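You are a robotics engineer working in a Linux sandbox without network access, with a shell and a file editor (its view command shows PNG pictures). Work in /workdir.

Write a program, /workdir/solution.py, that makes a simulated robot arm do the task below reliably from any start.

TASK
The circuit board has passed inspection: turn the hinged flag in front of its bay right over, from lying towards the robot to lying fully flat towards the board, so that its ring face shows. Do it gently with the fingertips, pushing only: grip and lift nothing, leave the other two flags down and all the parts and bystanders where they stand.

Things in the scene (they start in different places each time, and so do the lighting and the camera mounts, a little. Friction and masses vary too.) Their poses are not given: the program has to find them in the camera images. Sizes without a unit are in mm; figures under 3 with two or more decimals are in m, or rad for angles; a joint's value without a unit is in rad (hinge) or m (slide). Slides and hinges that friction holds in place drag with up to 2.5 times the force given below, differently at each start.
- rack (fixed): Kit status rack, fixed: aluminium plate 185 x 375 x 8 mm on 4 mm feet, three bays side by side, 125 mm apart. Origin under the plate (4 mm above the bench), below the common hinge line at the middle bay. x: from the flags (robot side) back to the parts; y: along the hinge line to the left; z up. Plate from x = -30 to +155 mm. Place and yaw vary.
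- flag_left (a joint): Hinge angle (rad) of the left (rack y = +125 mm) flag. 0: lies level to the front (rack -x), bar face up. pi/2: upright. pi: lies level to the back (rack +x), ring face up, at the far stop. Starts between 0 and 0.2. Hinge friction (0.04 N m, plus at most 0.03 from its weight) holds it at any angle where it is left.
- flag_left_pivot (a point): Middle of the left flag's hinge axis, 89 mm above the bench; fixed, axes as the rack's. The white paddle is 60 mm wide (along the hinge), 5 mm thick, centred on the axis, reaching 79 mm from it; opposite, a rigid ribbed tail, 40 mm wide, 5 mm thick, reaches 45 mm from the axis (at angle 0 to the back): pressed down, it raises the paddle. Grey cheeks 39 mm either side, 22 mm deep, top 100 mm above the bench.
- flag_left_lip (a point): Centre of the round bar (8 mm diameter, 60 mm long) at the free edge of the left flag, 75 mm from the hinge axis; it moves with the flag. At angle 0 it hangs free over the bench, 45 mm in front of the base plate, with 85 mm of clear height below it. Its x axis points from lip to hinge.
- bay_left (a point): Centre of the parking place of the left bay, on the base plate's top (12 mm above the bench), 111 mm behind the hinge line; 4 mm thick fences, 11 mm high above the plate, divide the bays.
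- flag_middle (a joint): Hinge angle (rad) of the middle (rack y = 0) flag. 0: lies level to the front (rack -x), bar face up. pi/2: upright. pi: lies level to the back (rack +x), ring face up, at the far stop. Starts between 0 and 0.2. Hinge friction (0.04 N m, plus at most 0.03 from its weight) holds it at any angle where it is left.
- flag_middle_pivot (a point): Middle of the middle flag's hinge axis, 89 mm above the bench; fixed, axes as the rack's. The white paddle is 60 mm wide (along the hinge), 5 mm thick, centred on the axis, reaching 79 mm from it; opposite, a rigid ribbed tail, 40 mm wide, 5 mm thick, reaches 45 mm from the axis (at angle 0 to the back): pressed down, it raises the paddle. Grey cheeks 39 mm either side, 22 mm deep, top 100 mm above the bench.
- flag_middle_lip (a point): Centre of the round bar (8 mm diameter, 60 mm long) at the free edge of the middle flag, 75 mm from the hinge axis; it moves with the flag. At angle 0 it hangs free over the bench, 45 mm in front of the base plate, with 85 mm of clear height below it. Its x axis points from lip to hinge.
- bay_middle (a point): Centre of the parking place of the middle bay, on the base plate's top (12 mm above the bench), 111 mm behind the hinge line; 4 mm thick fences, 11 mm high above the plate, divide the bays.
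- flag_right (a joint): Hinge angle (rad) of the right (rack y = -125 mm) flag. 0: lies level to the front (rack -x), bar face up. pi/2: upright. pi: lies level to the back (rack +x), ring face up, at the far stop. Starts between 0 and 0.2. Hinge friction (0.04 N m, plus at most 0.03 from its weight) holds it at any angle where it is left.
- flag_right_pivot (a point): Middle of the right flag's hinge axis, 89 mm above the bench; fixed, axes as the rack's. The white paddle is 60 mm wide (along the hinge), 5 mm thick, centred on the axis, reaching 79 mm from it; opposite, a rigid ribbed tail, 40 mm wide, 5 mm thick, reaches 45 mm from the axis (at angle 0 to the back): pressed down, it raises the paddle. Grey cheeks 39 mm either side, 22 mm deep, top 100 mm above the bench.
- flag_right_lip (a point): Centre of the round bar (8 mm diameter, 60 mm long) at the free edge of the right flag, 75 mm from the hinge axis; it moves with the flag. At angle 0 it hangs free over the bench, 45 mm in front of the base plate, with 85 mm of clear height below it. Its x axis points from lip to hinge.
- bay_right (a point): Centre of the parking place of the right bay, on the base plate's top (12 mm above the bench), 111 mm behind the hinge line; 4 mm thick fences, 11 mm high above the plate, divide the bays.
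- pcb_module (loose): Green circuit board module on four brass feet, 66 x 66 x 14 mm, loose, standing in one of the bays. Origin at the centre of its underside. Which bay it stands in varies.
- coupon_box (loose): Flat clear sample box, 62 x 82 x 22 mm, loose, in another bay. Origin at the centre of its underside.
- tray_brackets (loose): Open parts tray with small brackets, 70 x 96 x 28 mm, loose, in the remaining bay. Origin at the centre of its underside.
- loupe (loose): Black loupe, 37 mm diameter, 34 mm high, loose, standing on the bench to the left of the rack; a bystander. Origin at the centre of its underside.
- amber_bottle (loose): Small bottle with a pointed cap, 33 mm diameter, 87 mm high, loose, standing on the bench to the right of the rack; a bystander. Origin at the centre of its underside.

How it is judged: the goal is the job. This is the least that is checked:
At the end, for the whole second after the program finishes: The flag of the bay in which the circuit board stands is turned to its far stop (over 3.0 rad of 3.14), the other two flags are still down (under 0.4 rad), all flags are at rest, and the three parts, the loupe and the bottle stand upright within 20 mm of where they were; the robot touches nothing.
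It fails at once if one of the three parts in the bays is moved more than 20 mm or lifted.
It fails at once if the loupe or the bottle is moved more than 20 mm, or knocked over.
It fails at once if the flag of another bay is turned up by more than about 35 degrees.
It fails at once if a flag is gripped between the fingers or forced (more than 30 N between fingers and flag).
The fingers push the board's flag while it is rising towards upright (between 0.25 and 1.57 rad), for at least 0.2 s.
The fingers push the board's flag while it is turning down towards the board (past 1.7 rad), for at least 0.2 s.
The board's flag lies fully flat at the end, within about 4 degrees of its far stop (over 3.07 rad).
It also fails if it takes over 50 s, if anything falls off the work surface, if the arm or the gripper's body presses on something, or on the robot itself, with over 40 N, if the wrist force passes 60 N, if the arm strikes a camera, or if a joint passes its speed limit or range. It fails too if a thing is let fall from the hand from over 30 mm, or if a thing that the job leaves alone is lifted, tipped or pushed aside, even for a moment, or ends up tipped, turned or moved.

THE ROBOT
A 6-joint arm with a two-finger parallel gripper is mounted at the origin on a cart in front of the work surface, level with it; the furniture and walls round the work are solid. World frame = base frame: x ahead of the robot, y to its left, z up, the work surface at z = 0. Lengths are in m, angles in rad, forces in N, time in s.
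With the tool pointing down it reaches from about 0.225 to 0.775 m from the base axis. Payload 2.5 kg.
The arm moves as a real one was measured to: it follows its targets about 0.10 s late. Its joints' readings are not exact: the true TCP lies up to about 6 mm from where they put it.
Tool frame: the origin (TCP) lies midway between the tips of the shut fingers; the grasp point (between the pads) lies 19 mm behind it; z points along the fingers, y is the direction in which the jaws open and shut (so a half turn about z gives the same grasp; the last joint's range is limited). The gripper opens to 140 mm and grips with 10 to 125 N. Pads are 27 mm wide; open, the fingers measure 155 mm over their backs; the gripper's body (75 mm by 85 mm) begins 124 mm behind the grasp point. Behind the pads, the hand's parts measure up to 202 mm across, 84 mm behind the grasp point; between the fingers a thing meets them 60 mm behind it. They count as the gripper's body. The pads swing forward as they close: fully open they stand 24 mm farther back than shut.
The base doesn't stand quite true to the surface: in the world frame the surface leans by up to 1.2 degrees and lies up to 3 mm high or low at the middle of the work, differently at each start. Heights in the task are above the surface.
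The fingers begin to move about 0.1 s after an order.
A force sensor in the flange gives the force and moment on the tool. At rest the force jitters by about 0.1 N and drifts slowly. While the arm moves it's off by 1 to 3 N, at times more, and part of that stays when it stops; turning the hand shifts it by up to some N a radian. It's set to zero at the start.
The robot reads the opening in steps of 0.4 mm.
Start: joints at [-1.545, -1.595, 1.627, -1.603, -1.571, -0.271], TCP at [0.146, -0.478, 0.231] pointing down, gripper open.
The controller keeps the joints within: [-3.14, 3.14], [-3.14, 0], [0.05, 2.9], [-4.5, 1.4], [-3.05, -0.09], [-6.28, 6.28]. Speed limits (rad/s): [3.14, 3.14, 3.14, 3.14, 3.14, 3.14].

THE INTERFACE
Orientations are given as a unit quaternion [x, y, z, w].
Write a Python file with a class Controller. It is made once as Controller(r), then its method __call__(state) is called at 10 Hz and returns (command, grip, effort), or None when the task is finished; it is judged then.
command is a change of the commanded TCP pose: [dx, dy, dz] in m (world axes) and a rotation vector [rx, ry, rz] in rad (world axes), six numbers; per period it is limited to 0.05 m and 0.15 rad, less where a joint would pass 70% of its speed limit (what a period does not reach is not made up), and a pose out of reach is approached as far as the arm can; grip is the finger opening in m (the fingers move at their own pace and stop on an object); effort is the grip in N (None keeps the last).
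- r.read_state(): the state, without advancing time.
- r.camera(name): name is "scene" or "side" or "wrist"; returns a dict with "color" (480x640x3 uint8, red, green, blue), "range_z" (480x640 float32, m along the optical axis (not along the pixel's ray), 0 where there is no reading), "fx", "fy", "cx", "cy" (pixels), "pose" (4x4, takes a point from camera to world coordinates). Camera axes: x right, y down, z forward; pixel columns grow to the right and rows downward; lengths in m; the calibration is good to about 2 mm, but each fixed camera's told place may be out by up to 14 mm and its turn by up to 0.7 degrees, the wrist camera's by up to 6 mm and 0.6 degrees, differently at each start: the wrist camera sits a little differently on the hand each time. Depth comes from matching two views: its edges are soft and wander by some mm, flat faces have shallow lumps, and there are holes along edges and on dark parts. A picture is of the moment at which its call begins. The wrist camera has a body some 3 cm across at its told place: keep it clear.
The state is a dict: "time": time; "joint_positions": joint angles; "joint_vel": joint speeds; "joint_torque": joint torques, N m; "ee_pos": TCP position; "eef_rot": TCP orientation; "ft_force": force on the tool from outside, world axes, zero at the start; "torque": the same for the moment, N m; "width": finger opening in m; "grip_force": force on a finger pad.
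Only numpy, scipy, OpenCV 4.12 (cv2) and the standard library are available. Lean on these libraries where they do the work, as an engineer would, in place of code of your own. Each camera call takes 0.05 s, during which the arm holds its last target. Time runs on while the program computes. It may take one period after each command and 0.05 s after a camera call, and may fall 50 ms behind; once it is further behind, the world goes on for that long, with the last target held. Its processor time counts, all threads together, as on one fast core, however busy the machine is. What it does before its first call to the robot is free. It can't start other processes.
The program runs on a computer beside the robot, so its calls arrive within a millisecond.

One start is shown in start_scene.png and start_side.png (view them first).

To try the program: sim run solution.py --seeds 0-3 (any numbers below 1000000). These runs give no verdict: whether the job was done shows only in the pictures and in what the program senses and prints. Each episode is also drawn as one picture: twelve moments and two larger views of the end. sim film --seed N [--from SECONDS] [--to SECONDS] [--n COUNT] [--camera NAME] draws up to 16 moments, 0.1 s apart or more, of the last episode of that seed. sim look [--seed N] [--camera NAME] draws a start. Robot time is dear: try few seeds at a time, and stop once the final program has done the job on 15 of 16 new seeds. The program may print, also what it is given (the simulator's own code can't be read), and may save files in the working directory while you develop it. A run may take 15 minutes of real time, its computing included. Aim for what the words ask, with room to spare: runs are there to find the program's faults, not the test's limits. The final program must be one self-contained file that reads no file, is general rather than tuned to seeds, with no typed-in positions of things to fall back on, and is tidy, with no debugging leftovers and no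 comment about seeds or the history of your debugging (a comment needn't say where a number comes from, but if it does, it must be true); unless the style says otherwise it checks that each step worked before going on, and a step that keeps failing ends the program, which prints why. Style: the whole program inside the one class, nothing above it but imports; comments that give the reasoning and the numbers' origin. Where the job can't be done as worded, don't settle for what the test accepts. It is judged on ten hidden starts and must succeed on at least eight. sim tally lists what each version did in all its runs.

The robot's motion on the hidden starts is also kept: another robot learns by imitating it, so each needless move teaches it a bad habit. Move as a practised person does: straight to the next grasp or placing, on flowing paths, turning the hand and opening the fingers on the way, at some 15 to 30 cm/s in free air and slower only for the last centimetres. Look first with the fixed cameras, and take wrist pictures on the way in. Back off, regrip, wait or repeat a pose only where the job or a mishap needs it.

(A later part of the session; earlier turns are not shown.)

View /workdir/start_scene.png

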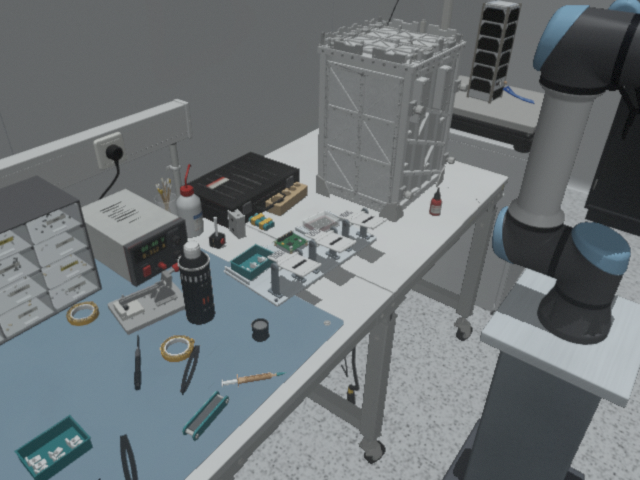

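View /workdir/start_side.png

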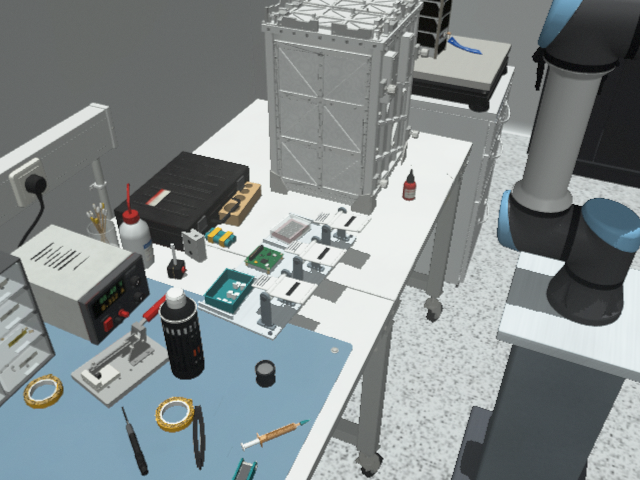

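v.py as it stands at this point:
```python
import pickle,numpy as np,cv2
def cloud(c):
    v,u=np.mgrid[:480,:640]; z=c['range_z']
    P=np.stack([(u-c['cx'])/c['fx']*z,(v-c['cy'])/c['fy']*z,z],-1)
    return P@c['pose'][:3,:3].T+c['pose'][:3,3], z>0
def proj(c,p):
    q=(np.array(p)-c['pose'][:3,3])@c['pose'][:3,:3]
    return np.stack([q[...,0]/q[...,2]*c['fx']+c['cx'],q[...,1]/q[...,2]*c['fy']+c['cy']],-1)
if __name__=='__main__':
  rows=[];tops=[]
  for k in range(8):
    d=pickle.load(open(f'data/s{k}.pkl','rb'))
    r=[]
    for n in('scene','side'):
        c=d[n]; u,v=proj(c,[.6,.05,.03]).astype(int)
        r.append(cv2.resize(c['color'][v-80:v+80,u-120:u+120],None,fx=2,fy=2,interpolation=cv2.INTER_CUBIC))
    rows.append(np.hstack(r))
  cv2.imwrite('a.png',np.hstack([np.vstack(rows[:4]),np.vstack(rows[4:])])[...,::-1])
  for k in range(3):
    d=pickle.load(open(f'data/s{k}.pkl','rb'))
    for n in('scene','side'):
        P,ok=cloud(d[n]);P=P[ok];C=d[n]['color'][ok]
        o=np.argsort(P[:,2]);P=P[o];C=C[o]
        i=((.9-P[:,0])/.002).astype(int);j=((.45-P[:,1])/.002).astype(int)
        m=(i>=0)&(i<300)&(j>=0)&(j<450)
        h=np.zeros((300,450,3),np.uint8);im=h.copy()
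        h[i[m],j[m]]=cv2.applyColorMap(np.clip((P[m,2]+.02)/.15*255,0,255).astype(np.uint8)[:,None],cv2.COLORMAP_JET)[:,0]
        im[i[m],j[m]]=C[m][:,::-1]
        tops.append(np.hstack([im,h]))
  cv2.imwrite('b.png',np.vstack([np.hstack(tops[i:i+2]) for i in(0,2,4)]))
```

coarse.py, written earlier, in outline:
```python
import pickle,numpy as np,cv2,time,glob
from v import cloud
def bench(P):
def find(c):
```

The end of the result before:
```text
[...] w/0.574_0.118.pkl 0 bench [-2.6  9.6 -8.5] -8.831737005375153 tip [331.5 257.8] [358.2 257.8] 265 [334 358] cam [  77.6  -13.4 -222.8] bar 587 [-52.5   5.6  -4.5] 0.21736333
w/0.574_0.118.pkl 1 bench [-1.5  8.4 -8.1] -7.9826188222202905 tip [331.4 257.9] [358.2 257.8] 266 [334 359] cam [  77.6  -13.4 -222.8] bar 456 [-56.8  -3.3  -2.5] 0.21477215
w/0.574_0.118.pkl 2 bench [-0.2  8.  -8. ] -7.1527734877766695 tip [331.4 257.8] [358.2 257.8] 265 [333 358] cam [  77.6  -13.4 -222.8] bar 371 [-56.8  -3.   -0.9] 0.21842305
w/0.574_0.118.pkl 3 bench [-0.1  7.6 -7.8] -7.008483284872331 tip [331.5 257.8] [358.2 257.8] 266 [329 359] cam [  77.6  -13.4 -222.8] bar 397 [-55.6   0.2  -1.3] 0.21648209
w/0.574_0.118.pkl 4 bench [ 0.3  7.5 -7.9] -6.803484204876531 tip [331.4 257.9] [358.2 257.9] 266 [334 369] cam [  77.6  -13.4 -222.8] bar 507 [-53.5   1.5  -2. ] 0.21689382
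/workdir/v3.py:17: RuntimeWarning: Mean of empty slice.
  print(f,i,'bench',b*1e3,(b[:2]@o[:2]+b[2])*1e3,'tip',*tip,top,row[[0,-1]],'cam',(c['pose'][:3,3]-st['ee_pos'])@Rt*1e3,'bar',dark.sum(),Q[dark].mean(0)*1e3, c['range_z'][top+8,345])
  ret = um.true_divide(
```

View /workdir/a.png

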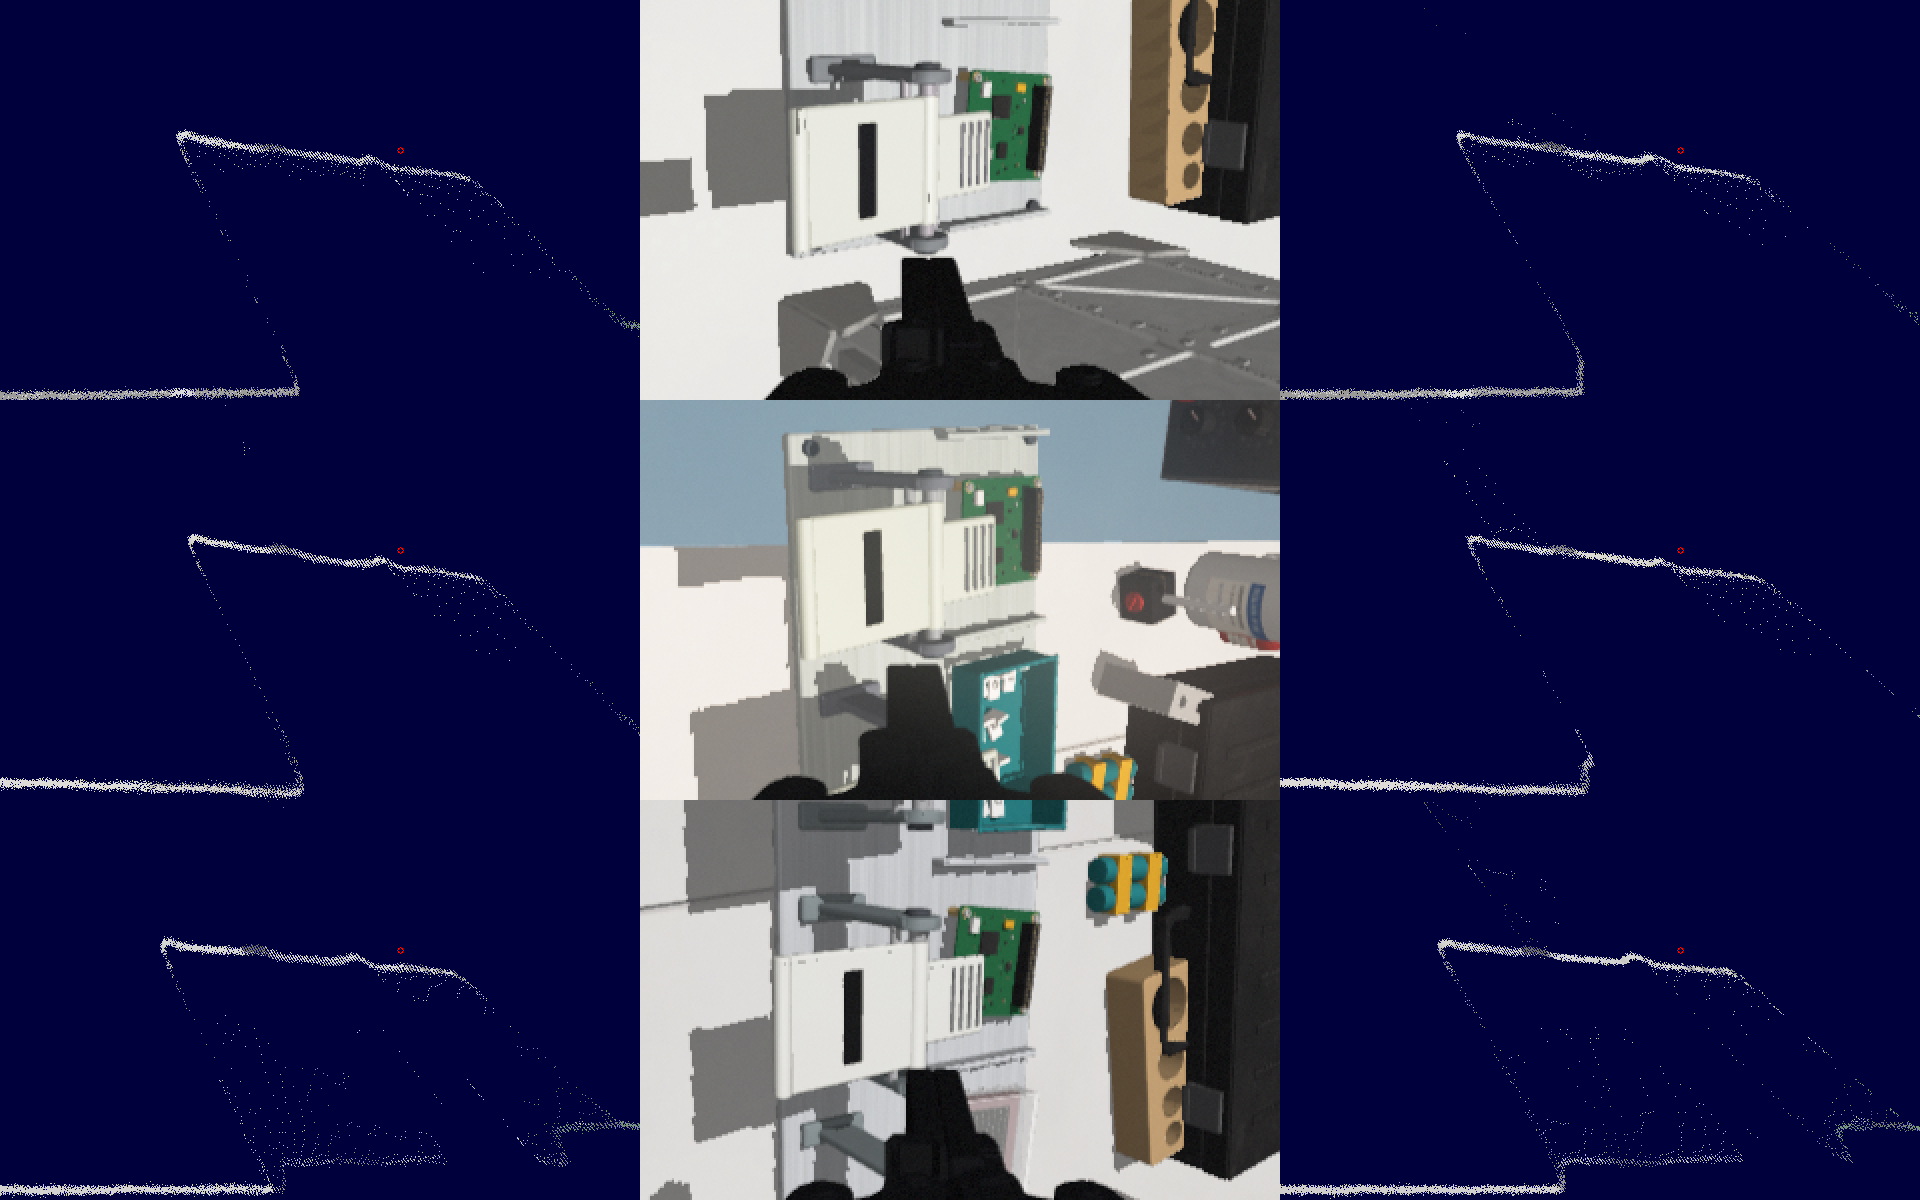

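```bash
cd /workdir; cat > v4.py <<'E'
import pickle,glob,numpy as np,cv2
from v import *
from coarse import bench
from scipy.spatial.transform import Rotation as R
rows=[]
for f in sorted(glob.glob('w/*.pkl')):
    log,o,yaw,k,_,_=pickle.load(open(f,'rb'));F=R.from_euler('z',yaw).as_matrix();r=[]
    for i in (2,3):
        c=log[i][1];P,ok=cloud(c);Q=(P-o)@F;g=c['color'].mean(2)
        m=ok&(np.abs(Q[...,0]+.05)<.025)&(np.abs(Q[...,1])<.02)&(np.abs(Q[...,2])<.02)&(g>130)
        q=Q[m];A=np.c_[q[:,:2],np.ones(len(q))];n=np.ones(len(q),bool)
        for t in(.003,.002,.001,.001):
            b=np.linalg.lstsq(A[n],q[n,2],rcond=None)[0];n=np.abs(A@b-q[:,2])<t
        s=np.arange(-.11,.05,.00025);y=np.arange(.05,-.05,-.00025);S,Y=np.meshgrid(s,y);X=S/np.hypot(1,b[0])
        uv=proj(c,np.stack([X,Y,b[0]*X+b[1]*Y+b[2]],-1)@F.T+o).astype(np.float32)
        im=cv2.remap(c['color'],uv[...,0],uv[...,1],cv2.INTER_LINEAR);G=im.mean(2)
        d=(G<130)&(np.abs(S+.05)<.02)&(np.abs(Y)<.033)
        _,lab,stt,cen=cv2.connectedComponentsWithStats(d.astype(np.uint8));j=np.argmin(np.abs(cen[1:]-[240,200]).sum(1))+1;d=lab==j
        print(b,S[d].mean(),Y[d].mean(),S[d].std()*12**.5,Y[d].std()*12**.5)
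        cx,cy=cen[j]
        for mm in(-40,-30,30,40,80):cv2.line(im,(int(cx+mm*4),int(cy-15)),(int(cx+mm*4),int(cy+15)),(255,0,0))
        r.append(im)
    rows.append(np.hstack(r))
cv2.imwrite('a.png',np.vstack(rows)[...,::-1])
E
python3 v4.py
```

View /workdir/a.png

```text
[-0.12491554  0.01287128 -0.00638591] -0.0508175819984744 0.013307627765064807 0.010266099032046746 0.0399077235084628
[-0.14722839 -0.00815196 -0.00742238] -0.05062093916125217 0.013244905493207294 0.010721769963045413 0.039379628645099744
[-0.15210608 -0.0096224  -0.00836403] -0.04677557985907217 0.010241192014092744 0.010338972033340978 0.04134573386795293
[-0.12157986 -0.00319331 -0.00664175] -0.046708693106980774 0.010978120883945525 0.01036084886306984 0.04147338952231955
[-0.10219011  0.00948272 -0.00734531] -0.057388623735574816 -0.006016953982048772 0.010493448924564538 0.04175664712816959
[-0.10117819  0.00624598 -0.00749805] -0.05256045984167922 -0.013993017877790679 0.028661968821680497 0.049983675555209446
```

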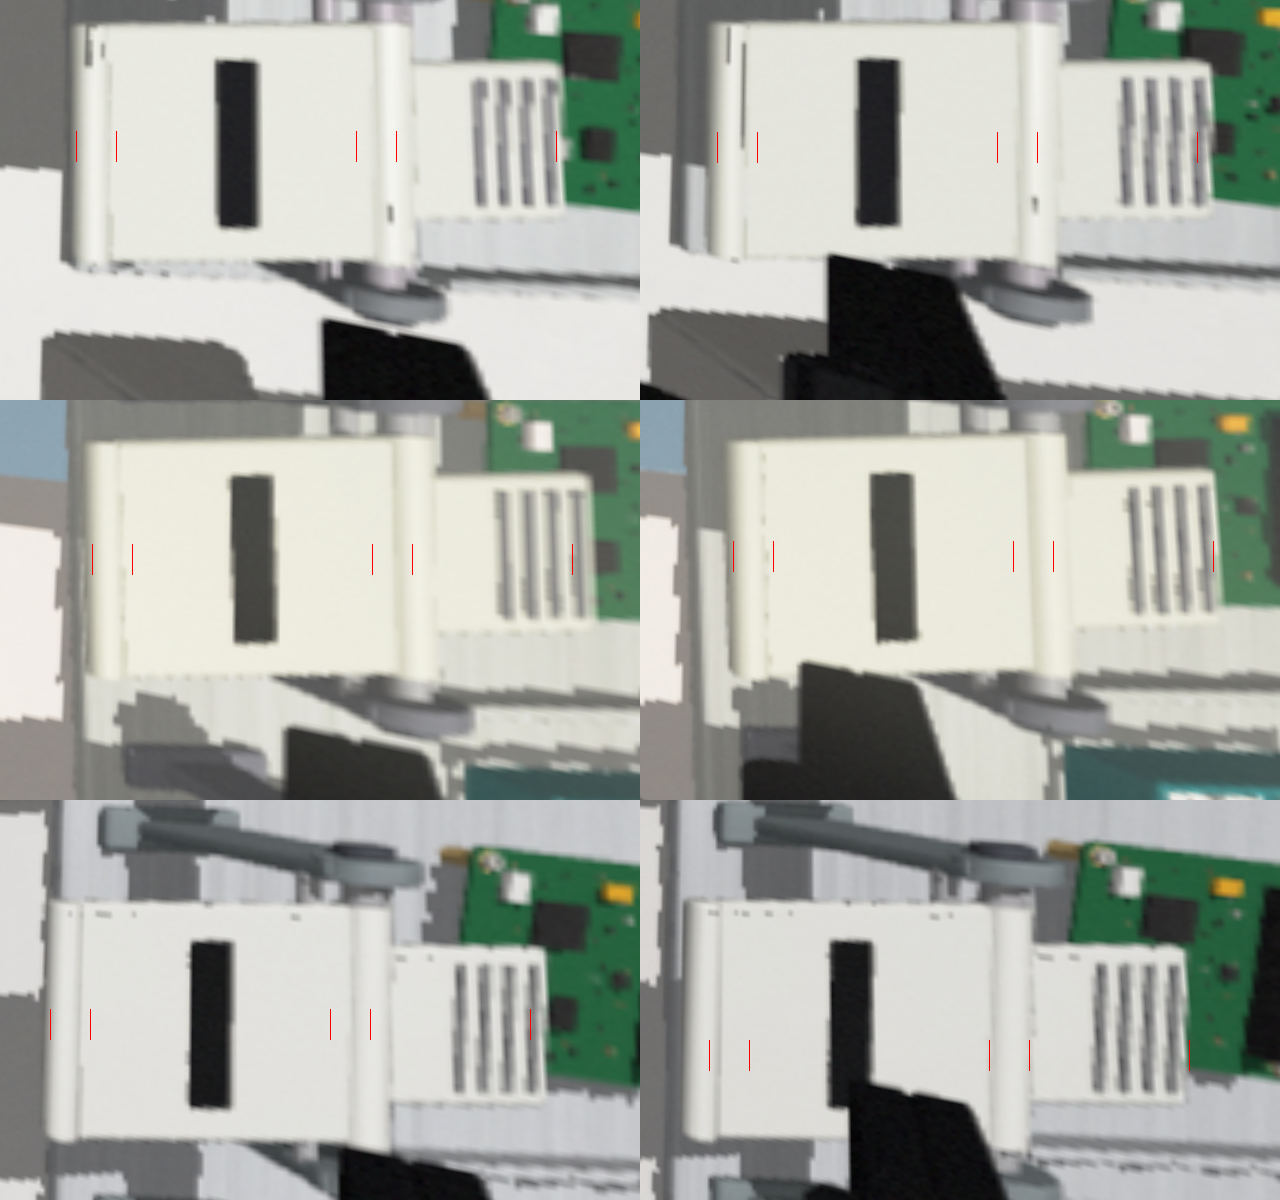

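```bash
cd /workdir; cat > solution.py <<'E'
import cv2
import numpy as np
from scipy.spatial.transform import Rotation


class Controller:
    """Turns the circuit board's flag over with one stroke of the shut fingers.

    The hand leans so that its tips point down and towards the rack. It scoops in
    under the flag's lip, carries the tips round the hinge on a circle, and presses
    the flag on to its far stop by feel. The jaws' direction lies in the plane of the
    stroke: that way the hand is narrow sideways, where the tall frame stands close
    to the rack, and the wrist camera rides on the free, left side.

    "Flag frame" below: origin at the middle of the flag's hinge, axes as the rack's.
    """

    class Stop(Exception):
        """The job cannot go on; the text says why."""

    DT = 0.1
    TRIES = 3

    # Sizes from the task sheet.
    PITCH = 0.125
    HINGE_HEIGHT = 0.089
    BAY_BEHIND = 0.111
    PADDLE_REACH, PADDLE_HALF_WIDTH, PADDLE_HALF_THICK = 0.079, 0.030, 0.0025
    TAIL_REACH, TAIL_HALF_WIDTH = 0.045, 0.020
    LIP_REACH, LIP_RADIUS = 0.075, 0.004
    PAD_HALF_WIDTH = 0.0135
    PAD_THICK = 0.0075              # (155 over the backs - 140 opening) / 2
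    FLAT = 3.07
    # The black bar on the paddle, measured in wrist pictures.
    BAR_REACH, BAR_HALF_SIZE = 0.039, (0.005, 0.021)

    # The hand's lean from the vertical: enough to get under the lip and to keep the
    # wrist in front of the tall frame, without folding the elbow up to its limit.
    LEAN = np.radians(35)
    # The tips run 15 mm inside the paddle's edge: several times the error of sight,
    # and on the flat face, inside the round lip.
    STROKE_RADIUS = 0.064
    STROKE_END = np.radians(160)    # leaves some 10 mm to be pressed by feel
    ENTRY_GAP = 0.010               # between finger and lip on the way in
    HOVER = np.array([-0.11, 0.0, 0.12])    # flag frame; clears even an upright flag
    # The hinge resists with at most (2.5 * 0.04 + 0.03) N m, under 3 N at the tips,
    # and the moving sensor is off by up to 3 N. The task's limit is 30 N.
    JAM_FORCE = 12.0
    STOP_FORCE = 4.0                # rise in force that marks the far stop
    GRIP_EFFORT = 20.0              # only holds the empty fingers together

    CELL = 0.005                    # of the plan view in which the rack is sought

    def __init__(self, r):
        self.stencils = [(yaw, self.rack_stencil(yaw))
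                         for yaw in np.radians(np.arange(-24, 25, 2))]
        # The leading corner of the tips, seen from the TCP, in the flag frame.
        self.corner = self.PAD_THICK * np.array([np.cos(self.LEAN), 0, np.sin(self.LEAN)])
        self.r = r
        self.state = r.read_state()
        self.target = np.array(self.state["ee_pos"])
        self.target_rot = Rotation.from_quat(self.state["eef_rot"])
        self.hinge = None           # world place of the flag frame
        self.rack = None            # its orientation
        self.angle = 0.0            # the flag's angle when last seen
        self.brightest = None       # brightest value so far of each wrist pixel
        self.camera_shift = np.zeros(3)
        self.steps = self.job()

    def __call__(self, state):
        self.state = state
        try:
            return next(self.steps, None)
        except self.Stop as reason:
            print(f"Stopped: {reason}")
            return None

    # ------------------------------------------------------------------ the job

    def job(self):
        self.find_board_flag()
        yield from self.approach()
        for _ in range(self.TRIES):
            trouble = yield from self.stroke()
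            if trouble is None:
                trouble = yield from self.press()
            yield from self.withdraw()
            if trouble is None and self.angle > self.FLAT:
                print(f"Done: the board's flag lies flat, seen at {self.angle:.2f} rad.")
                return
            trouble = trouble or "the flag does not lie flat"
            print(f"Mishap: {trouble}; the flag is at {self.angle:.2f} rad.")
            yield from self.reenter()
        raise self.Stop(f"{self.TRIES} tries failed; in the last, {trouble}")

    def approach(self):
        """Swing to the flag and scoop in under its lip, in one overlapping motion.

        The swing, the scoop and the wrist camera's correction are added together, so
        the hand does not stop between them unless the flag has not been seen.
        """
        start, start_rot = self.target, self.target_rot
        rough_hinge = self.hinge
        hover = self.to_world(self.HOVER)
        # Bow the line outwards where it would pass within 0.4 m of the base axis.
        middle = (start + hover) / 2 * [1, 1, 0]
        bow = middle * max(0.0, 0.4 / np.linalg.norm(middle) - 1)
        # The tool's x axis, the camera's side, turns anticlockwise to the rack's y.
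        left, tool_x = self.rack.apply([0, 1, 0]), start_rot.apply([1, 0, 0])
        turn = (np.arctan2(left[1], left[0]) - np.arctan2(tool_x[1], tool_x[0])) % (2 * np.pi)
        # Cruise at 0.27 m/s, or slower if the turn would pass 1.25 rad/s.
        ramp, scoop_time = 0.7, 1.7
        swing_time = ramp + max(np.linalg.norm(hover - start) / 0.27, turn / 1.25)
        scoop_start = swing_time - 0.6

        clock, sightings, misses = 0.0, 0, 0
        correction = np.zeros(3)
        while clock < scoop_start + scoop_time:
            # Late in the swing the flag is in view beside the fingers, not behind them.
            if scoop_start - 0.2 < clock < swing_time and sightings < 2 or (
                    clock >= swing_time and not sightings):
                if self.refine_flag():
                    sightings += 1
                else:
                    misses += 1
                if not sightings and misses > 15:
                    raise self.Stop("the wrist camera cannot make out the flag and fingertips")
            if sightings or clock < swing_time:
                clock += self.DT
            correction += 0.4 * (self.hinge - rough_hinge - correction)
            u = self.ease(clock, swing_time, ramp)
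            scoop = self.scoop(self.ease(clock - scoop_start, scoop_time, 0.7))
            place = (start + u * (hover - start) + 4 * u * (1 - u) * bow
                     + self.rack.apply(scoop - self.HOVER) + correction)
            rot = (Rotation.from_rotvec(-u * self.LEAN * left)
                   * Rotation.from_rotvec([0, 0, u * turn]) * start_rot)
            yield self.command(place, rot)
            if np.linalg.norm(self.state["ft_force"]) > self.JAM_FORCE:
                yield from self.follow([self.to_flag(place) + [-0.02, 0, 0.03]], 0.1)
                raise self.Stop("the hand met something on its way in")

    def entry(self):
        """TCP place (flag frame) behind the paddle from which the stroke begins."""
        # It lies back along the tangent of the stroke's circle, so that the finger
        # meets the lip moving the way the lip will go. Met more from the front, the
        # lip could wedge on the sloping finger.
        slope = min(self.LEAN + self.angle, np.pi / 2)
        overlap = self.LIP_REACH - self.STROKE_RADIUS
        back = (self.LIP_RADIUS + self.ENTRY_GAP + overlap * np.cos(slope)) / np.sin(slope)
        tangent = np.array([np.sin(self.angle), 0, np.cos(self.angle)])
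        # At least 25 mm, as on a steep flag the tips' other corner comes to lead.
        return self.on_circle(self.angle) - max(back, 0.025) * tangent

    def scoop(self, u):
        """Curve from the hover to the entry: down in front of the lip, then in under it."""
        entry = self.entry()
        knee = entry + [-0.045, 0, 0.025]
        return (1 - u) ** 2 * self.HOVER + 2 * u * (1 - u) * knee + u ** 2 * entry

    def on_circle(self, angle):
        """TCP place that puts the tips' leading corner on the stroke's circle."""
        return self.STROKE_RADIUS * np.array([-np.cos(angle), 0, np.sin(angle)]) - self.corner

    def stroke(self):
        """Push the flag up and over. Returns what went wrong, or None."""
        first = min(self.angle, self.STROKE_END)
        arc = [self.on_circle(a) for a in np.linspace(first, self.STROKE_END, 60)]
        # The long ramps make the first touch and the end of the arc slow.
        if not (yield from self.follow(arc, 0.10, ramp=0.8, force_limit=self.JAM_FORCE,
                                       end_speed=0.02)):
            return "the stroke met too much resistance"
        angle = self.see_angle()
        if angle is not None and angle < self.STROKE_END - 0.3:
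            return "the flag did not come over with the fingers"
        return None

    def press(self):
        """Sink slowly until the far stop is felt. Returns what went wrong, or None."""
        up = self.rack.apply([0, 0, 1])
        carrying = self.state["ft_force"] @ up
        # Lying flat, the paddle stops the TCP 7 mm above the hinge: allow 10 mm more.
        while self.to_flag(self.target)[2] > -0.003:
            yield self.command(self.target - 0.012 * self.DT * up)
            if self.state["ft_force"] @ up - carrying > self.STOP_FORCE:
                return None
        return "the far stop was not felt"

    def withdraw(self):
        """Draw the fingers back clear of the flag and look at how it lies."""
        here = self.to_flag(self.target)
        back = np.array([-np.sin(self.LEAN), 0, np.cos(self.LEAN)])
        # Along the fingers' own line they cannot catch the lip.
        yield from self.follow([here + back * max(0.09, (0.09 - here[2]) / back[2])], 0.17)
        for _ in range(self.TRIES):
            yield self.command(self.target)
            angle = self.see_angle()
            if angle is not None:
                self.angle = angle
                return
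        raise self.Stop("the flag cannot be seen after the stroke")

    def reenter(self):
        """After a mishap, go round behind the paddle as it now stands."""
        if self.angle < 0.3:
            self.refine_flag()
        if self.angle > self.STROKE_END - 0.3:
            path = [self.entry()]
        else:
            path = [self.scoop(u) for u in np.linspace(0, 1, 30)]
        if not (yield from self.follow(path, 0.15, force_limit=self.JAM_FORCE)):
            yield from self.withdraw()
            raise self.Stop("the hand met something on its way back in")

    # ------------------------------------------------------------------- motion

    def to_world(self, place):
        return self.hinge + self.rack.apply(place)

    def to_flag(self, place):
        return (place - self.hinge) @ self.rack.as_matrix()

    def command(self, place, rot=None):
        """The order that takes the commanded pose to this one, with the fingers shut."""
        rot = self.target_rot if rot is None else rot
        change = np.r_[place - self.target, (rot * self.target_rot.inv()).as_rotvec()]
        self.target, self.target_rot = place, rot
        return change, 0.0, self.GRIP_EFFORT

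    @staticmethod
    def ease(time, duration, ramp):
        """Share of a move done by this time: steady speed between two cosine ramps."""
        def covered(t):
            t = max(t, 0.0)
            return t - ramp / 2 if t > ramp else (t - ramp / np.pi * np.sin(np.pi * t / ramp)) / 2
        return (covered(time) - covered(time - duration + ramp)) / (duration - ramp)

    def follow(self, path, speed, ramp=0.4, force_limit=np.inf, end_speed=0.0):
        """Move along a path (flag frame); False if a change of force cut it short."""
        path = np.vstack([self.to_flag(self.target), path])
        along = np.r_[0, np.cumsum(np.linalg.norm(np.diff(path, axis=0), axis=1))]
        count = int(np.ceil((max(along[-1] / speed, ramp) + ramp) / self.DT))
        duration = count * self.DT
        # A steady share of the move runs throughout, so that it ends at end_speed.
        steady = min(1.0, end_speed * duration / max(along[-1], 1e-6))
        before = np.array(self.state["ft_force"])
        for time in np.linspace(self.DT, duration, count):
            share = steady * time / duration + (1 - steady) * self.ease(time, duration, ramp)
            place = [np.interp(share * along[-1], along, axis) for axis in path.T]
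            yield self.command(self.to_world(place))
            if np.linalg.norm(self.state["ft_force"] - before) > force_limit:
                return False
        return True

    # ------------------------------------------------------------ fixed cameras

    @staticmethod
    def cloud(shot):
        """World points and colours of the pixels that have a depth."""
        rows, cols = np.nonzero(shot["range_z"] > 0)
        depth = shot["range_z"][rows, cols]
        local = np.c_[(cols - shot["cx"]) / shot["fx"] * depth,
                      (rows - shot["cy"]) / shot["fy"] * depth, depth]
        return local @ shot["pose"][:3, :3].T + shot["pose"][:3, 3], shot["color"][rows, cols]

    @staticmethod
    def pixels(shot, points):
        local = (points - shot["pose"][:3, 3]) @ shot["pose"][:3, :3]
        return local[..., :2] / local[..., 2:] * [shot["fx"], shot["fy"]] + [shot["cx"], shot["cy"]]

    @staticmethod
    def fit_plane(points, bands):
        """(a, b, c) of z = a x + b y + c, refitted in ever narrower bands; None if too few."""
        if len(points) < 100:
            return None
        design = np.c_[points[:, :2], np.ones(len(points))]
        plane = np.array([0, 0, np.median(points[:, 2])])
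        for band in bands:
            near = np.abs(design @ plane - points[:, 2]) < band
            if near.sum() < 100:
                return None
            plane = np.linalg.lstsq(design[near], points[near, 2], rcond=None)[0]
        return plane

    def rack_stencil(self, yaw):
        """Plan view of the rack at hinge height: + on the three flags, - round them."""
        axis = np.arange(-44, 45) * self.CELL
        ahead, left = np.meshgrid(axis, axis, indexing="ij")
        x = ahead * np.cos(yaw) + left * np.sin(yaw)
        y = left * np.cos(yaw) - ahead * np.sin(yaw)
        aside = np.abs(y - np.clip(np.round(y / self.PITCH), -1, 1) * self.PITCH)
        stencil = np.where((x > -0.11) & (x < 0.06) & (np.abs(y) < 0.18), -1.0, 0.0)
        stencil[(np.abs(x) < 0.011) & (aside < 0.045)] = 0      # cheeks: seen or not
        stencil[(x > -self.PADDLE_REACH) & (x < 0) & (aside < self.PADDLE_HALF_WIDTH)] = 1
        stencil[(x >= 0) & (x < self.TAIL_REACH) & (aside < self.TAIL_HALF_WIDTH)] = 1
        return (stencil / (stencil > 0).sum()).astype(np.float32)

    def see_rack(self, shot):
        """(x, y, yaw) of the rack and the green pixels in its right, middle and left bay."""
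        points, colours = self.cloud(shot)
        low, high = np.array([0.25, -0.55]), np.array([0.85, 0.55])     # the arm's reach
        inside = np.all((points[:, :2] > low) & (points[:, :2] < high), axis=1)
        points, colours = points[inside], colours[inside]
        # Heights are taken from the bench as this camera sees it, which cancels its tilt.
        bench = self.fit_plane(points[np.abs(points[:, 2]) < 0.04][::10],
                               (0.02, 0.01, 0.006, 0.004, 0.003))
        if bench is None:
            return None
        height = points[:, 2] - points[:, :2] @ bench[:2] - bench[2]

        def plan(chosen):
            view = np.zeros(np.ceil((high - low) / self.CELL).astype(int) + 1, np.float32)
            view[tuple(((points[chosen, :2] - low) / self.CELL).astype(int).T)] = 1
            return cv2.morphologyEx(view, cv2.MORPH_CLOSE, np.ones((3, 3)))

        # The flags lie 86 to 108 mm high, and nothing stands above them.
        flags = plan((height > 0.075) & (height < 0.115)) * (1 - plan(height > 0.13))
        fits = []
        for yaw, stencil in self.stencils:
            match = cv2.filter2D(flags, -1, stencil, borderType=cv2.BORDER_CONSTANT)
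            _, score, _, cell = cv2.minMaxLoc(match)
            fits.append((score, cell[::-1], yaw))
        score, cell, yaw = max(fits)
        if score < 0.45:            # the real rack scores about 0.7
            return None
        origin = low + (np.array(cell) + 0.5) * self.CELL

        # The board's green is yellower than the tray's teal (OpenCV hue about 90).
        hsv = cv2.cvtColor(colours[None], cv2.COLOR_RGB2HSV)
        green = (cv2.inRange(hsv, (45, 70, 30), (78, 255, 255))[0] > 0) & (height < 0.05)
        spots = (points[green, :2] - origin) @ Rotation.from_euler("z", yaw).as_matrix()[:2, :2]
        counts = [np.all(np.abs(spots - [self.BAY_BEHIND, bay * self.PITCH]) < 0.05, axis=1).sum()
                  for bay in (-1, 0, 1)]
        return np.r_[origin, yaw], np.array(counts)

    def find_board_flag(self):
        """Pick the board's flag and place it roughly, to within some 2 cm."""
        for _ in range(self.TRIES):
            views = [self.see_rack(self.r.camera(name)) for name in ("scene", "side")]
            views = [view for view in views if view is not None]
            if not views:
                trouble = "neither fixed camera finds the rack"
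                continue
            poses, counts = (np.array(part) for part in zip(*views))
            counts = counts.sum(axis=0)
            if np.ptp(poses[:, :2], axis=0).max() > 0.06:
                trouble = "the fixed cameras disagree about the rack's place"
            elif counts.max() < 40 or counts.max() < 0.75 * counts.sum():
                trouble = "no single bay shows the green board"
            else:
                x, y, yaw = poses.mean(axis=0)
                self.rack = Rotation.from_euler("z", yaw)
                self.hinge = (np.array([x, y, self.HINGE_HEIGHT])
                              + self.rack.apply([0, (counts.argmax() - 1) * self.PITCH, 0]))
                return
        raise self.Stop(trouble)

    # ------------------------------------------------------------- wrist camera

    def wrist_shot(self):
        """A wrist picture, its pose corrected for the camera's seat on the hand."""
        shot = dict(self.r.camera("wrist"))
        shot["pose"] = np.array(shot["pose"])
        shot["pose"][:3, 3] += shot["pose"][:3, :3] @ self.camera_shift
        return shot

    def sight_fingertips(self, shot, state):
        """Move the picture's pose so that the shut fingertips appear where they are."""
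        # The fingers keep their pixels while the background passes, so the brightest
        # value of each pixel shows them dark against light.
        value = shot["color"].max(axis=2)
        self.brightest = value if self.brightest is None else np.maximum(self.brightest, value)
        tool = Rotation.from_quat(state["eef_rot"])
        pads = np.array([[x, y, z] for x in (-self.PAD_HALF_WIDTH, self.PAD_HALF_WIDTH)
                         for y in (-self.PAD_THICK, self.PAD_THICK) for z in (0, -0.04)])
        outline = self.pixels(shot, state["ee_pos"] + tool.apply(pads))
        tip = state["ee_pos"] + tool.apply([self.PAD_HALF_WIDTH, 0, 0])
        # A 6 mm and 0.6 degree error moves the tips by up to 16 pixels.
        half, search = np.array([22, 12]), 20
        left, top = np.round(self.pixels(shot, tip)).astype(int) - half
        pattern = np.full(2 * half[::-1], 255, np.uint8)
        hull = cv2.convexHull(np.round((outline - [left, top]) * 16).astype(np.int32))
        cv2.fillConvexPoly(pattern, hull, 0, shift=4)
        window = self.brightest[top - search:top + 2 * half[1] + search,
                                left - search:left + 2 * half[0] + search]
        # Clipped, so that light and lighter background count alike.
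        window = np.minimum(window, int(np.percentile(window, 5)) + 50)
        _, score, _, found = cv2.minMaxLoc(cv2.matchTemplate(window, pattern, cv2.TM_CCOEFF_NORMED))
        if score < 0.7:
            return False
        depth = (tip - shot["pose"][:3, 3]) @ shot["pose"][:3, 2]
        shift = np.r_[(search - np.array(found)) / [shot["fx"], shot["fy"]] * depth, 0]
        self.camera_shift += shift
        shot["pose"][:3, 3] += shot["pose"][:3, :3] @ shift
        return True

    def refine_flag(self):
        """Place the lowered flag against the fingertips, from the bar on its paddle."""
        state = self.r.read_state()
        shot = self.wrist_shot()
        if state["width"] > 0.002 or not self.sight_fingertips(shot, state):
            return False
        points = self.to_flag(self.cloud(shot)[0][::2])
        x, y, z = points.T
        bench = self.fit_plane(points[(x > -0.17) & (x < -0.045) & (np.abs(y) < 0.15)
                                      & (np.abs(z + self.HINGE_HEIGHT) < 0.025)][::3],
                               (0.01, 0.004, 0.002))
        paddle = self.fit_plane(points[(x > -0.07) & (x < -0.01) & (np.abs(y) < 0.02)
                                       & (np.abs(z - 0.005) < 0.025)], (0.006, 0.003, 0.0015))
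        if bench is None or paddle is None:
            return False

        # Depth edges wander, colour edges do not: seek the bar in the colour picture,
        # laid out flat on the paddle's plane, up to 35 mm from where it is expected.
        step = 0.0005
        gx, gy = np.meshgrid(np.arange(-110, 111) * step - self.BAR_REACH,
                             np.arange(-126, 127) * step)
        grid = np.stack([gx, gy, paddle[0] * gx + paddle[1] * gy + paddle[2]], axis=-1)
        where = self.pixels(shot, self.to_world(grid.reshape(-1, 3))).astype(np.float32)
        flat = cv2.remap(cv2.cvtColor(shot["color"], cv2.COLOR_RGB2GRAY),
                         where.reshape(*gx.shape, 2), None, cv2.INTER_LINEAR)
        px, py = np.meshgrid(np.arange(-40, 41) * step, np.arange(-56, 57) * step)
        bar = (np.abs(px) <= self.BAR_HALF_SIZE[0]) & (np.abs(py) <= self.BAR_HALF_SIZE[1])
        match = cv2.matchTemplate(flat, np.where(bar, 0, 255).astype(np.uint8),
                                  cv2.TM_CCOEFF_NORMED)
        _, score, _, (col, row) = cv2.minMaxLoc(match)
        centre = grid[row + bar.shape[0] // 2, col + bar.shape[1] // 2]

        angle = np.arctan(bench[0]) - np.arctan(paddle[0])
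        hinge = (centre + self.BAR_REACH * np.array([np.cos(angle), 0, -np.sin(angle)])
                 - self.PADDLE_HALF_THICK * np.array([np.sin(angle), 0, np.cos(angle)]))
        # A true sighting puts the hinge at its known height above the bench.
        height = hinge[2] - hinge[:2] @ bench[:2] - bench[2]
        if score < 0.7 or abs(height - self.HINGE_HEIGHT) > 0.006 or not -0.1 < angle < 0.4:
            return False
        self.hinge = self.to_world(hinge)
        self.angle = max(angle, 0.0)
        self.bench_slope = np.arctan(bench[0])
        return True

    def see_angle(self):
        """The flag's angle from a wrist picture, or None if too little of it shows."""
        state = self.r.read_state()
        points = self.cloud(self.wrist_shot())[0]
        local = self.to_flag(points)
        near = (np.abs(local[:, 1]) < 0.024) & (np.hypot(local[:, 0], local[:, 2]) < 0.07)
        tool = (points[near] - state["ee_pos"]) @ Rotation.from_quat(state["eef_rot"]).as_matrix()
        fingers = (np.abs(tool[:, 0]) < 0.017) & (np.abs(tool[:, 1]) < 0.014) & (tool[:, 2] < 0.005)
        section = local[near][~fingers][:, [0, 2]] * [-1, 1]
        radius = np.linalg.norm(section, axis=1)
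        # Beyond the tail's reach only the paddle lies round the hinge.
        bearing = np.arctan2(*section[radius > 0.05].T[::-1])
        counts, edges = np.histogram((bearing + 1) % (2 * np.pi) - 1, np.arange(-0.3, 3.5, 0.05))
        if counts.max() < 60:
            return None
        rough = edges[counts.argmax()] + 0.025
        # A line through paddle and tail, without the hinge's barrel, is the finer measure.
        along = np.array([np.cos(rough), np.sin(rough)])
        face = (np.abs(section @ [-along[1], along[0]]) < 0.007) & (radius > 0.012)
        line = cv2.fitLine(section[face] * 1000, cv2.DIST_WELSCH, 1.0, 0.01, 0.001).ravel()
        offset = np.arctan((line[:2] @ [-along[1], along[0]]) / (line[:2] @ along))
        return rough + offset + self.bench_slope
E
cat > dev_tail.py <<'E'

import pickle, time as _t
Base=Controller
class Controller(Base):
    def __init__(s,r):
        s.log=[];s.shots=[];s.ph='';super().__init__(r)
    def __call__(s,st):
        o=super().__call__(st)
        s.log.append((st['time'],s.ph,s.target.copy(),st['ee_pos'],st['ft_force'],st['joint_positions'],st['width']))
        if o is None:
            pickle.dump((s.log,s.shots,s.hinge,s.rack,s.rough),open('logs/%.4f_%.4f.pkl'%tuple(s.rough[:2]),'wb'))
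            print('log %.4f_%.4f'%tuple(s.rough[:2]),'yaw',s.rack.as_euler('xyz',True)[2].round(1),'elbow',max(l[5][2] for l in s.log))
        return o
    def find_board_flag(s):
        super().find_board_flag();s.rough=s.hinge.copy()
    def wrist_shot(s):
        x=super().wrist_shot();s.shots.append((s.state,x));return x
    def refine_flag(s):
        o=super().refine_flag();print('refine %.2f'%s.state['time'],o,((s.hinge-s.rough)*1e3).round(1),round(s.angle,3),(s.camera_shift*1e3).round(1));return o
    def see_angle(s):
        o=super().see_angle();print('angle',o);return o
    def stroke(s):
        s.ph='stroke';return (yield from super().stroke())
    def press(s):
        s.ph='press';o=yield from super().press();print('press end',(s.to_flag(s.state['ee_pos'])*1e3).round(1),s.state['ft_force'].round(1));return o
    def withdraw(s):
        s.ph='withdraw';return (yield from super().withdraw())
E
cat > show.py <<'E'
import pickle,sys,numpy as np
np.set_printoptions(precision=1,suppress=True)
log,shots,h,F,_=pickle.load(open(f'logs/{sys.argv[1]}.pkl','rb'));F=F.as_matrix()
for a,(t,ph,tg,p,f,q,w) in zip([log[0]]+log,log):
    print('%.2f'%t,ph,(tg-h)@F*1e3,(p-h)@F*1e3,f@F,'v %.2f w %.3f'%(np.linalg.norm(p-a[3])/max(t-a[0],.01),w))
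E
mkdir -p logs; cat solution.py dev_tail.py > dev.py; sim run dev.py --seeds 3; python3 show.py $(basename $(ls -t logs/*|head -1) .pkl)
```

```text
seed 3: ran (11.31 s, 0.51 s of it while the program computed)
  peaks (forces smoothed over 0.04 s; joint_speed as a share of its limit): {'wrist_N': 25.97, 'joint_speed': 0.34}
  printed:
    refine 2.70 True [-10.5  10.8  -6.7] 0.148 [ 1.1 -0.6  0. ]
    refine 2.90 True [-10.4  10.8  -7.7] 0.159 [ 1.1 -0.6  0. ]
    angle 2.8830288552897216
    press end [54.3 -0.1  6.1] [-15.8  -0.8  14.2]
    angle 3.1416434581344497
    Done: the board's flag lies flat, seen at 3.14 rad.
    log 0.5572_-0.0225 yaw 1.0 elbow 2.666832
seed 3 drawn, picture: /workdir/pics/film_12_3.png
1 run
0.00  [-408.4 -459.1  149.9] [-408.6 -459.4  149.9] [0. 0. 0.] v 0.00 w 0.140
0.60  [-406.7 -457.1  149.8] [-408.6 -459.3  149.9] [-0.1  0.1 -0. ] v 0.00 w 0.140
0.70  [-402.5 -451.8  149.5] [-408.  -458.6  149.9] [-0.  -0.6 -0.4] v 0.01 w 0.118
0.80  [-395.  -442.7  149.1] [-405.8 -456.   149.6] [-0.5 -0.5 -1.2] v 0.03 w 0.093
0.90  [-384.5 -429.5  148.4] [-401.1 -450.2  149.4] [-0.4  0.  -1. ] v 0.07 w 0.068
1.00  [-371.4 -413.   147.5] [-393.3 -440.6  148.9] [-0.9 -0.5 -0.7] v 0.12 w 0.043
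1.10  [-357.1 -394.7  146.5] [-382.5 -427.2  148.2] [-0.2 -0.3 -0.7] v 0.17 w 0.018
1.20  [-342.6 -376.   145.6] [-369.5 -410.7  147.4] [-1.  -0.6 -0.7] v 0.21 w 0.000
1.30  [-328.3 -357.1  144.6] [-355.4 -392.6  146.5] [-1.  -0.6 -0.3] v 0.23 w 0.000
1.40  [-314.1 -338.1  143.6] [-341.  -373.9  145.6] [-1.1 -0.5 -0.6] v 0.24 w 0.000
1.50  [-300.1 -319.   142.7] [-326.7 -355.1  144.6] [-2.2 -0.  -1.4] v 0.24 w 0.000
1.60  [-286.2 -299.8  141.7] [-312.5 -336.1  143.6] [-2.1 -1.   1.3] v 0.24 w 0.000
1.70  [-272.4 -280.5  140.7] [-298.4 -317.   142.7] [-1.2 -0.   1.1] v 0.24 w 0.000
1.80  [-258.7 -261.1  139.8] [-284.5 -297.8  141.7] [-1.7 -0.7 -0.5] v 0.24 w 0.000
1.90  [-245.1 -241.6  138.8] [-270.7 -278.5  140.7] [-2.1 -1.1 -1.8] v 0.24 w 0.000
2.00  [-231.7 -221.9  137.8] [-257.  -259.1  139.7] [-2.8  0.1  0.4] v 0.24 w 0.000
2.10  [-218.4 -202.2  136.9] [-243.5 -239.5  138.8] [-3.8 -0.7 -0.2] v 0.24 w 0.000
2.20  [-205.3 -182.3  135.9] [-230.1 -219.9  137.8] [-2.7 -0.  -0.8] v 0.24 w 0.000
2.30  [-192.2 -162.3  134.9] [-216.8 -200.2  136.8] [-1.4 -1.2 -0.9] v 0.24 w 0.000
2.40  [-179.3 -142.2  133.9] [-203.6 -180.3  135.8] [-2.9 -1.5  1. ] v 0.24 w 0.000
2.50  [-166.6 -122.   133. ] [-190.6 -160.4  134.8] [-3.1 -2.1 -1. ] v 0.24 w 0.000
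2.60  [-153.9 -101.7  132. ] [-177.7 -140.3  133.8] [-2.7 -1.2 -2.1] v 0.24 w 0.000
2.70  [-145.5  -76.9  128.3] [-164.9 -120.1  132.8] [-2.2 -1.2 -2.5] v 0.24 w 0.000
2.90  [-135.8  -54.1  125.4] [-151.7  -95.8  131.2] [-3.7 -3.8 -1.5] v 0.14 w 0.000
3.05  [-126.6  -34.5  122.8] [-143.1  -72.4  127.8] [-3.7 -4.1 -0.7] v 0.17 w 0.000
3.15  [-119.2  -19.2  118.4] [-134.5  -52.7  125.1] [-3.7 -1.5 -1.2] v 0.22 w 0.000
3.25  [-114.5   -8.7  110.3] [-125.9  -33.9  121.9] [-2.3 -2.7 -1.7] v 0.21 w 0.000
3.35  [-112.2   -2.8   97.9] [-119.   -19.   116.9] [-2.7 -2.4 -1.3] v 0.17 w 0.000
3.45  [-111.5   -0.6   81.9] [-114.5   -8.9  108.3] [-3.2 -1.7 -0.6] v 0.14 w 0.000
3.55  [-111.    -0.2   63.8] [-112.2   -3.2   95.6] [-3.2 -0.7 -0.1] v 0.14 w 0.000
3.65  [-109.6   -0.1   45.8] [-111.2   -1.    79.6] [-2.1 -2.6  0. ] v 0.16 w 0.000
3.75  [-107.    -0.1   29.6] [-110.4   -0.4   61.8] [-2.8 -1.8 -0.5] v 0.18 w 0.000
3.85  [-103.4   -0.    15.2] [-108.8   -0.3   44.3] [-3.1 -2.6 -1. ] v 0.18 w 0.000
3.95  [-98.6  -0.    2.8] [-106.2   -0.3   28.3] [-2.4 -1.9 -0.7] v 0.16 w 0.000
4.05  [-92.9  -0.   -7.5] [-102.5   -0.2   14.2] [-3.  -2.5 -0.5] v 0.15 w 0.000
4.15  [-86.9  -0.  -15.2] [-97.7  -0.2   2. ] [-2.3 -2.4 -1.5] v 0.13 w 0.000
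4.25  [-81.6  -0.  -20.3] [-92.1  -0.1  -7.9] [-2.5 -2.4 -1.1] v 0.11 w 0.000
4.35  [-77.6  -0.  -23.2] [-86.5  -0.  -15.4] [-3.  -2.8 -1.5] v 0.09 w 0.000
4.45  [-75.3  -0.  -24.6] [-81.5   0.  -20.3] [-3.1 -2.2 -0.6] v 0.07 w 0.000
4.55  [-74.4  -0.  -25.2] [-77.7   0.  -23.2] [-2.7 -1.9 -1. ] v 0.05 w 0.000
4.65  [-74.3  -0.  -25.2] [-75.5   0.  -24.6] [-2.8 -1.8 -0.9] v 0.03 w 0.000
4.75 stroke [-74.   -0.  -23.1] [-74.6   0.  -25.2] [-2.7 -2.1 -1. ] v 0.01 w 0.000
4.85 stroke [-73.6  -0.  -20.6] [-74.3   0.  -24.8] [-3.1 -1.7 -1.6] v 0.00 w 0.000
4.95 stroke [-73.  -0. -17.] [-74.    0.  -22.8] [-3.4 -2.1 -1.5] v 0.02 w 0.000
5.05 stroke [-72.2  -0.  -12.1] [-73.5  -0.  -20.1] [-2.3 -2.4 -2. ] v 0.03 w 0.000
5.15 stroke [-71.2  -0.   -5.9] [-72.9   0.  -16.3] [-2.5 -2.2 -1.9] v 0.04 w 0.000
5.25 stroke [-70.   -0.    1.6] [-72.1   0.  -11.4] [-3.  -2.6 -2.5] v 0.05 w -0.000
5.35 stroke [-68.5  -0.   10. ] [-71.2  -0.   -5.1] [-2.3 -2.5 -2.6] v 0.06 w -0.000
5.45 stroke [-65.9   0.   18.7] [-69.9  -0.    2.4] [-2.3 -2.4 -2.1] v 0.08 w -0.000
5.55 stroke [-61.9   0.   27. ] [-68.1  -0.   10.8] [-2.3 -2.5 -3. ] v 0.09 w -0.000
5.65 stroke [-56.9   0.   34.7] [-65.2  -0.   19.4] [-2.5 -2.  -1.9] v 0.09 w -0.000
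5.75 stroke [-50.8  -0.   41.5] [-61.2  -0.   27.7] [-2.7 -2.  -1.9] v 0.09 w -0.000
5.85 stroke [-43.7  -0.   47.5] [-56.1  -0.1  35.2] [-3.3 -2.3 -2.5] v 0.09 w -0.000
5.95 stroke [-35.9  -0.   52.3] [-49.9  -0.1  42. ] [-2.7 -2.3 -2.2] v 0.09 w -0.000
6.05 stroke [-27.5   0.   56. ] [-42.8  -0.1  47.8] [-3.6 -2.7 -1.6] v 0.09 w -0.000
6.15 stroke [-18.7   0.   58.5] [-35.   -0.1  52.6] [-3.9 -2.7 -1.5] v 0.09 w -0.000
6.25 stroke [-9.5  0.  59.6] [-26.5  -0.1  56.1] [-4.2 -2.2 -0.6] v 0.09 w -0.000
6.35 stroke [-0.4  0.  59.4] [-17.6  -0.1  58.5] [-4.1 -1.5 -1.2] v 0.09 w -0.000
6.45 stroke [ 8.7  0.  57.9] [-8.5 -0.1 59.5] [-3.6 -2.5 -0.4] v 0.09 w -0.000
6.55 stroke [17.5 -0.  55.2] [ 0.6 -0.1 59.2] [-3.9 -2.  -0.6] v 0.09 w -0.000
6.65 stroke [25.7 -0.  51.2] [ 9.7 -0.1 57.6] [-3.2 -1.5 -0.4] v 0.09 w -0.000
6.75 stroke [33.3 -0.  46.1] [18.4 -0.1 54.7] [-2.6 -1.6  0.2] v 0.09 w -0.000
6.85 stroke [39.7 -0.  40.4] [26.5 -0.1 50.6] [-3.3 -2.  -0.6] v 0.09 w 0.000
6.95 stroke [44.6  0.  34.6] [33.9 -0.  45.5] [-3.  -1.8 -0.5] v 0.09 w 0.000
7.05 stroke [48.2  0.  29.5] [40.1 -0.  39.9] [-2.2 -2.1 -0.1] v 0.08 w 0.000
7.15 stroke [50.6 -0.  25.2] [44.9  0.  34.3] [-1.8 -1.8 -1. ] v 0.07 w 0.000
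7.25 stroke [52.2  0.  22. ] [48.3  0.  29.2] [-2.4 -2.  -0.3] v 0.06 w -0.000
7.35 stroke [53.2  0.  19.5] [50.7  0.  25. ] [-3.2 -1.9 -0.6] v 0.05 w -0.000
7.45 stroke [54.   0.  17.6] [52.2  0.  21.8] [-3.4 -1.8 -0.5] v 0.04 w -0.000
7.55 press [54.   0.  16.4] [53.2  0.  19.4] [-2.9 -2.2 -0.9] v 0.03 w -0.000
7.70 press [54.   0.  15.2] [53.9  0.  17.3] [-2.9 -2.2 -0.2] v 0.01 w -0.000
7.80 press [54.  0. 14.] [54.1  0.  16.3] [-2.4 -2.5 -0.2] v 0.01 w -0.000
7.90 press [54.   0.  12.8] [54.1  0.  15.2] [-2.5 -2.2  0.1] v 0.01 w -0.000
8.00 press [54.   0.  11.6] [54.1 -0.  14. ] [-2.4 -2.1 -0.2] v 0.01 w -0.000
8.10 press [54.   0.  10.4] [54.1 -0.  12.8] [-2.1 -2.3 -0.3] v 0.01 w -0.000
8.20 press [54.   0.   9.2] [54.1 -0.  11.6] [-2.3 -2.5 -0.5] v 0.01 w -0.000
8.30 press [54.  0.  8.] [54.1 -0.  10.4] [-2.3 -2.1  0.1] v 0.01 w -0.000
8.40 press [54.   0.   6.8] [54.1 -0.   9.2] [-2.1 -2.7 -0.1] v 0.01 w -0.000
8.50 press [54.   0.   5.6] [54.1 -0.   8. ] [-2.3 -2.3 -0.4] v 0.01 w -0.000
8.60 press [54.   0.   4.4] [54.1 -0.   6.8] [-1.9 -1.9 -0.4] v 0.01 w -0.000
8.70 withdraw [53.6  0.   5. ] [54.3 -0.1  6.1] [-15.9  -0.6  14.2] v 0.01 w 0.000
8.80 withdraw [50.9 -0.   8.8] [54.4 -0.1  6. ] [-19.4  -0.   18.1] v 0.00 w 0.000
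8.90 withdraw [45.  -0.  17.2] [53.3 -0.1  6.7] [-1.8 -2.3 -1.3] v 0.01 w -0.000
9.00 withdraw [36.9  0.  28.8] [49.6  0.  10.3] [-1.2 -2.7 -2.2] v 0.05 w -0.000
9.10 withdraw [28.3  0.  41.1] [43.6 -0.  18.9] [-1.  -2.  -2.1] v 0.10 w -0.000
9.20 withdraw [19.7  0.  53.3] [35.8 -0.1 30.3] [-2.1 -2.2 -1.5] v 0.14 w -0.000
9.30 withdraw [11.2 -0.  65.5] [27.4 -0.1 42.5] [-2.5 -2.6 -0.8] v 0.15 w -0.000
9.40 withdraw [ 3.   0.  77.2] [18.9 -0.1 54.7] [-2.4 -2.4 -1.1] v 0.15 w -0.000
9.50 withdraw [-2.8 -0.  85.6] [10.5 -0.1 66.8] [-1.6 -3.2 -0.5] v 0.15 w -0.000
9.60 withdraw [-5.5  0.  89.4] [ 2.9 -0.1 77.8] [-2.6 -2.4 -0.6] v 0.13 w -0.000
9.70 withdraw [-5.9  0.  90. ] [-2.4 -0.1 85.6] [-2.8 -2.6 -0.9] v 0.09 w -0.000
9.80 withdraw [-5.9  0.  90. ] [-5.  -0.1 89.2] [-2.6 -2.1 -1.1] v 0.04 w -0.000
9.90 withdraw [-5.9  0.  90. ] [-5.8 -0.  90. ] [-2.3 -2.3 -1.3] v 0.01 w -0.000
```

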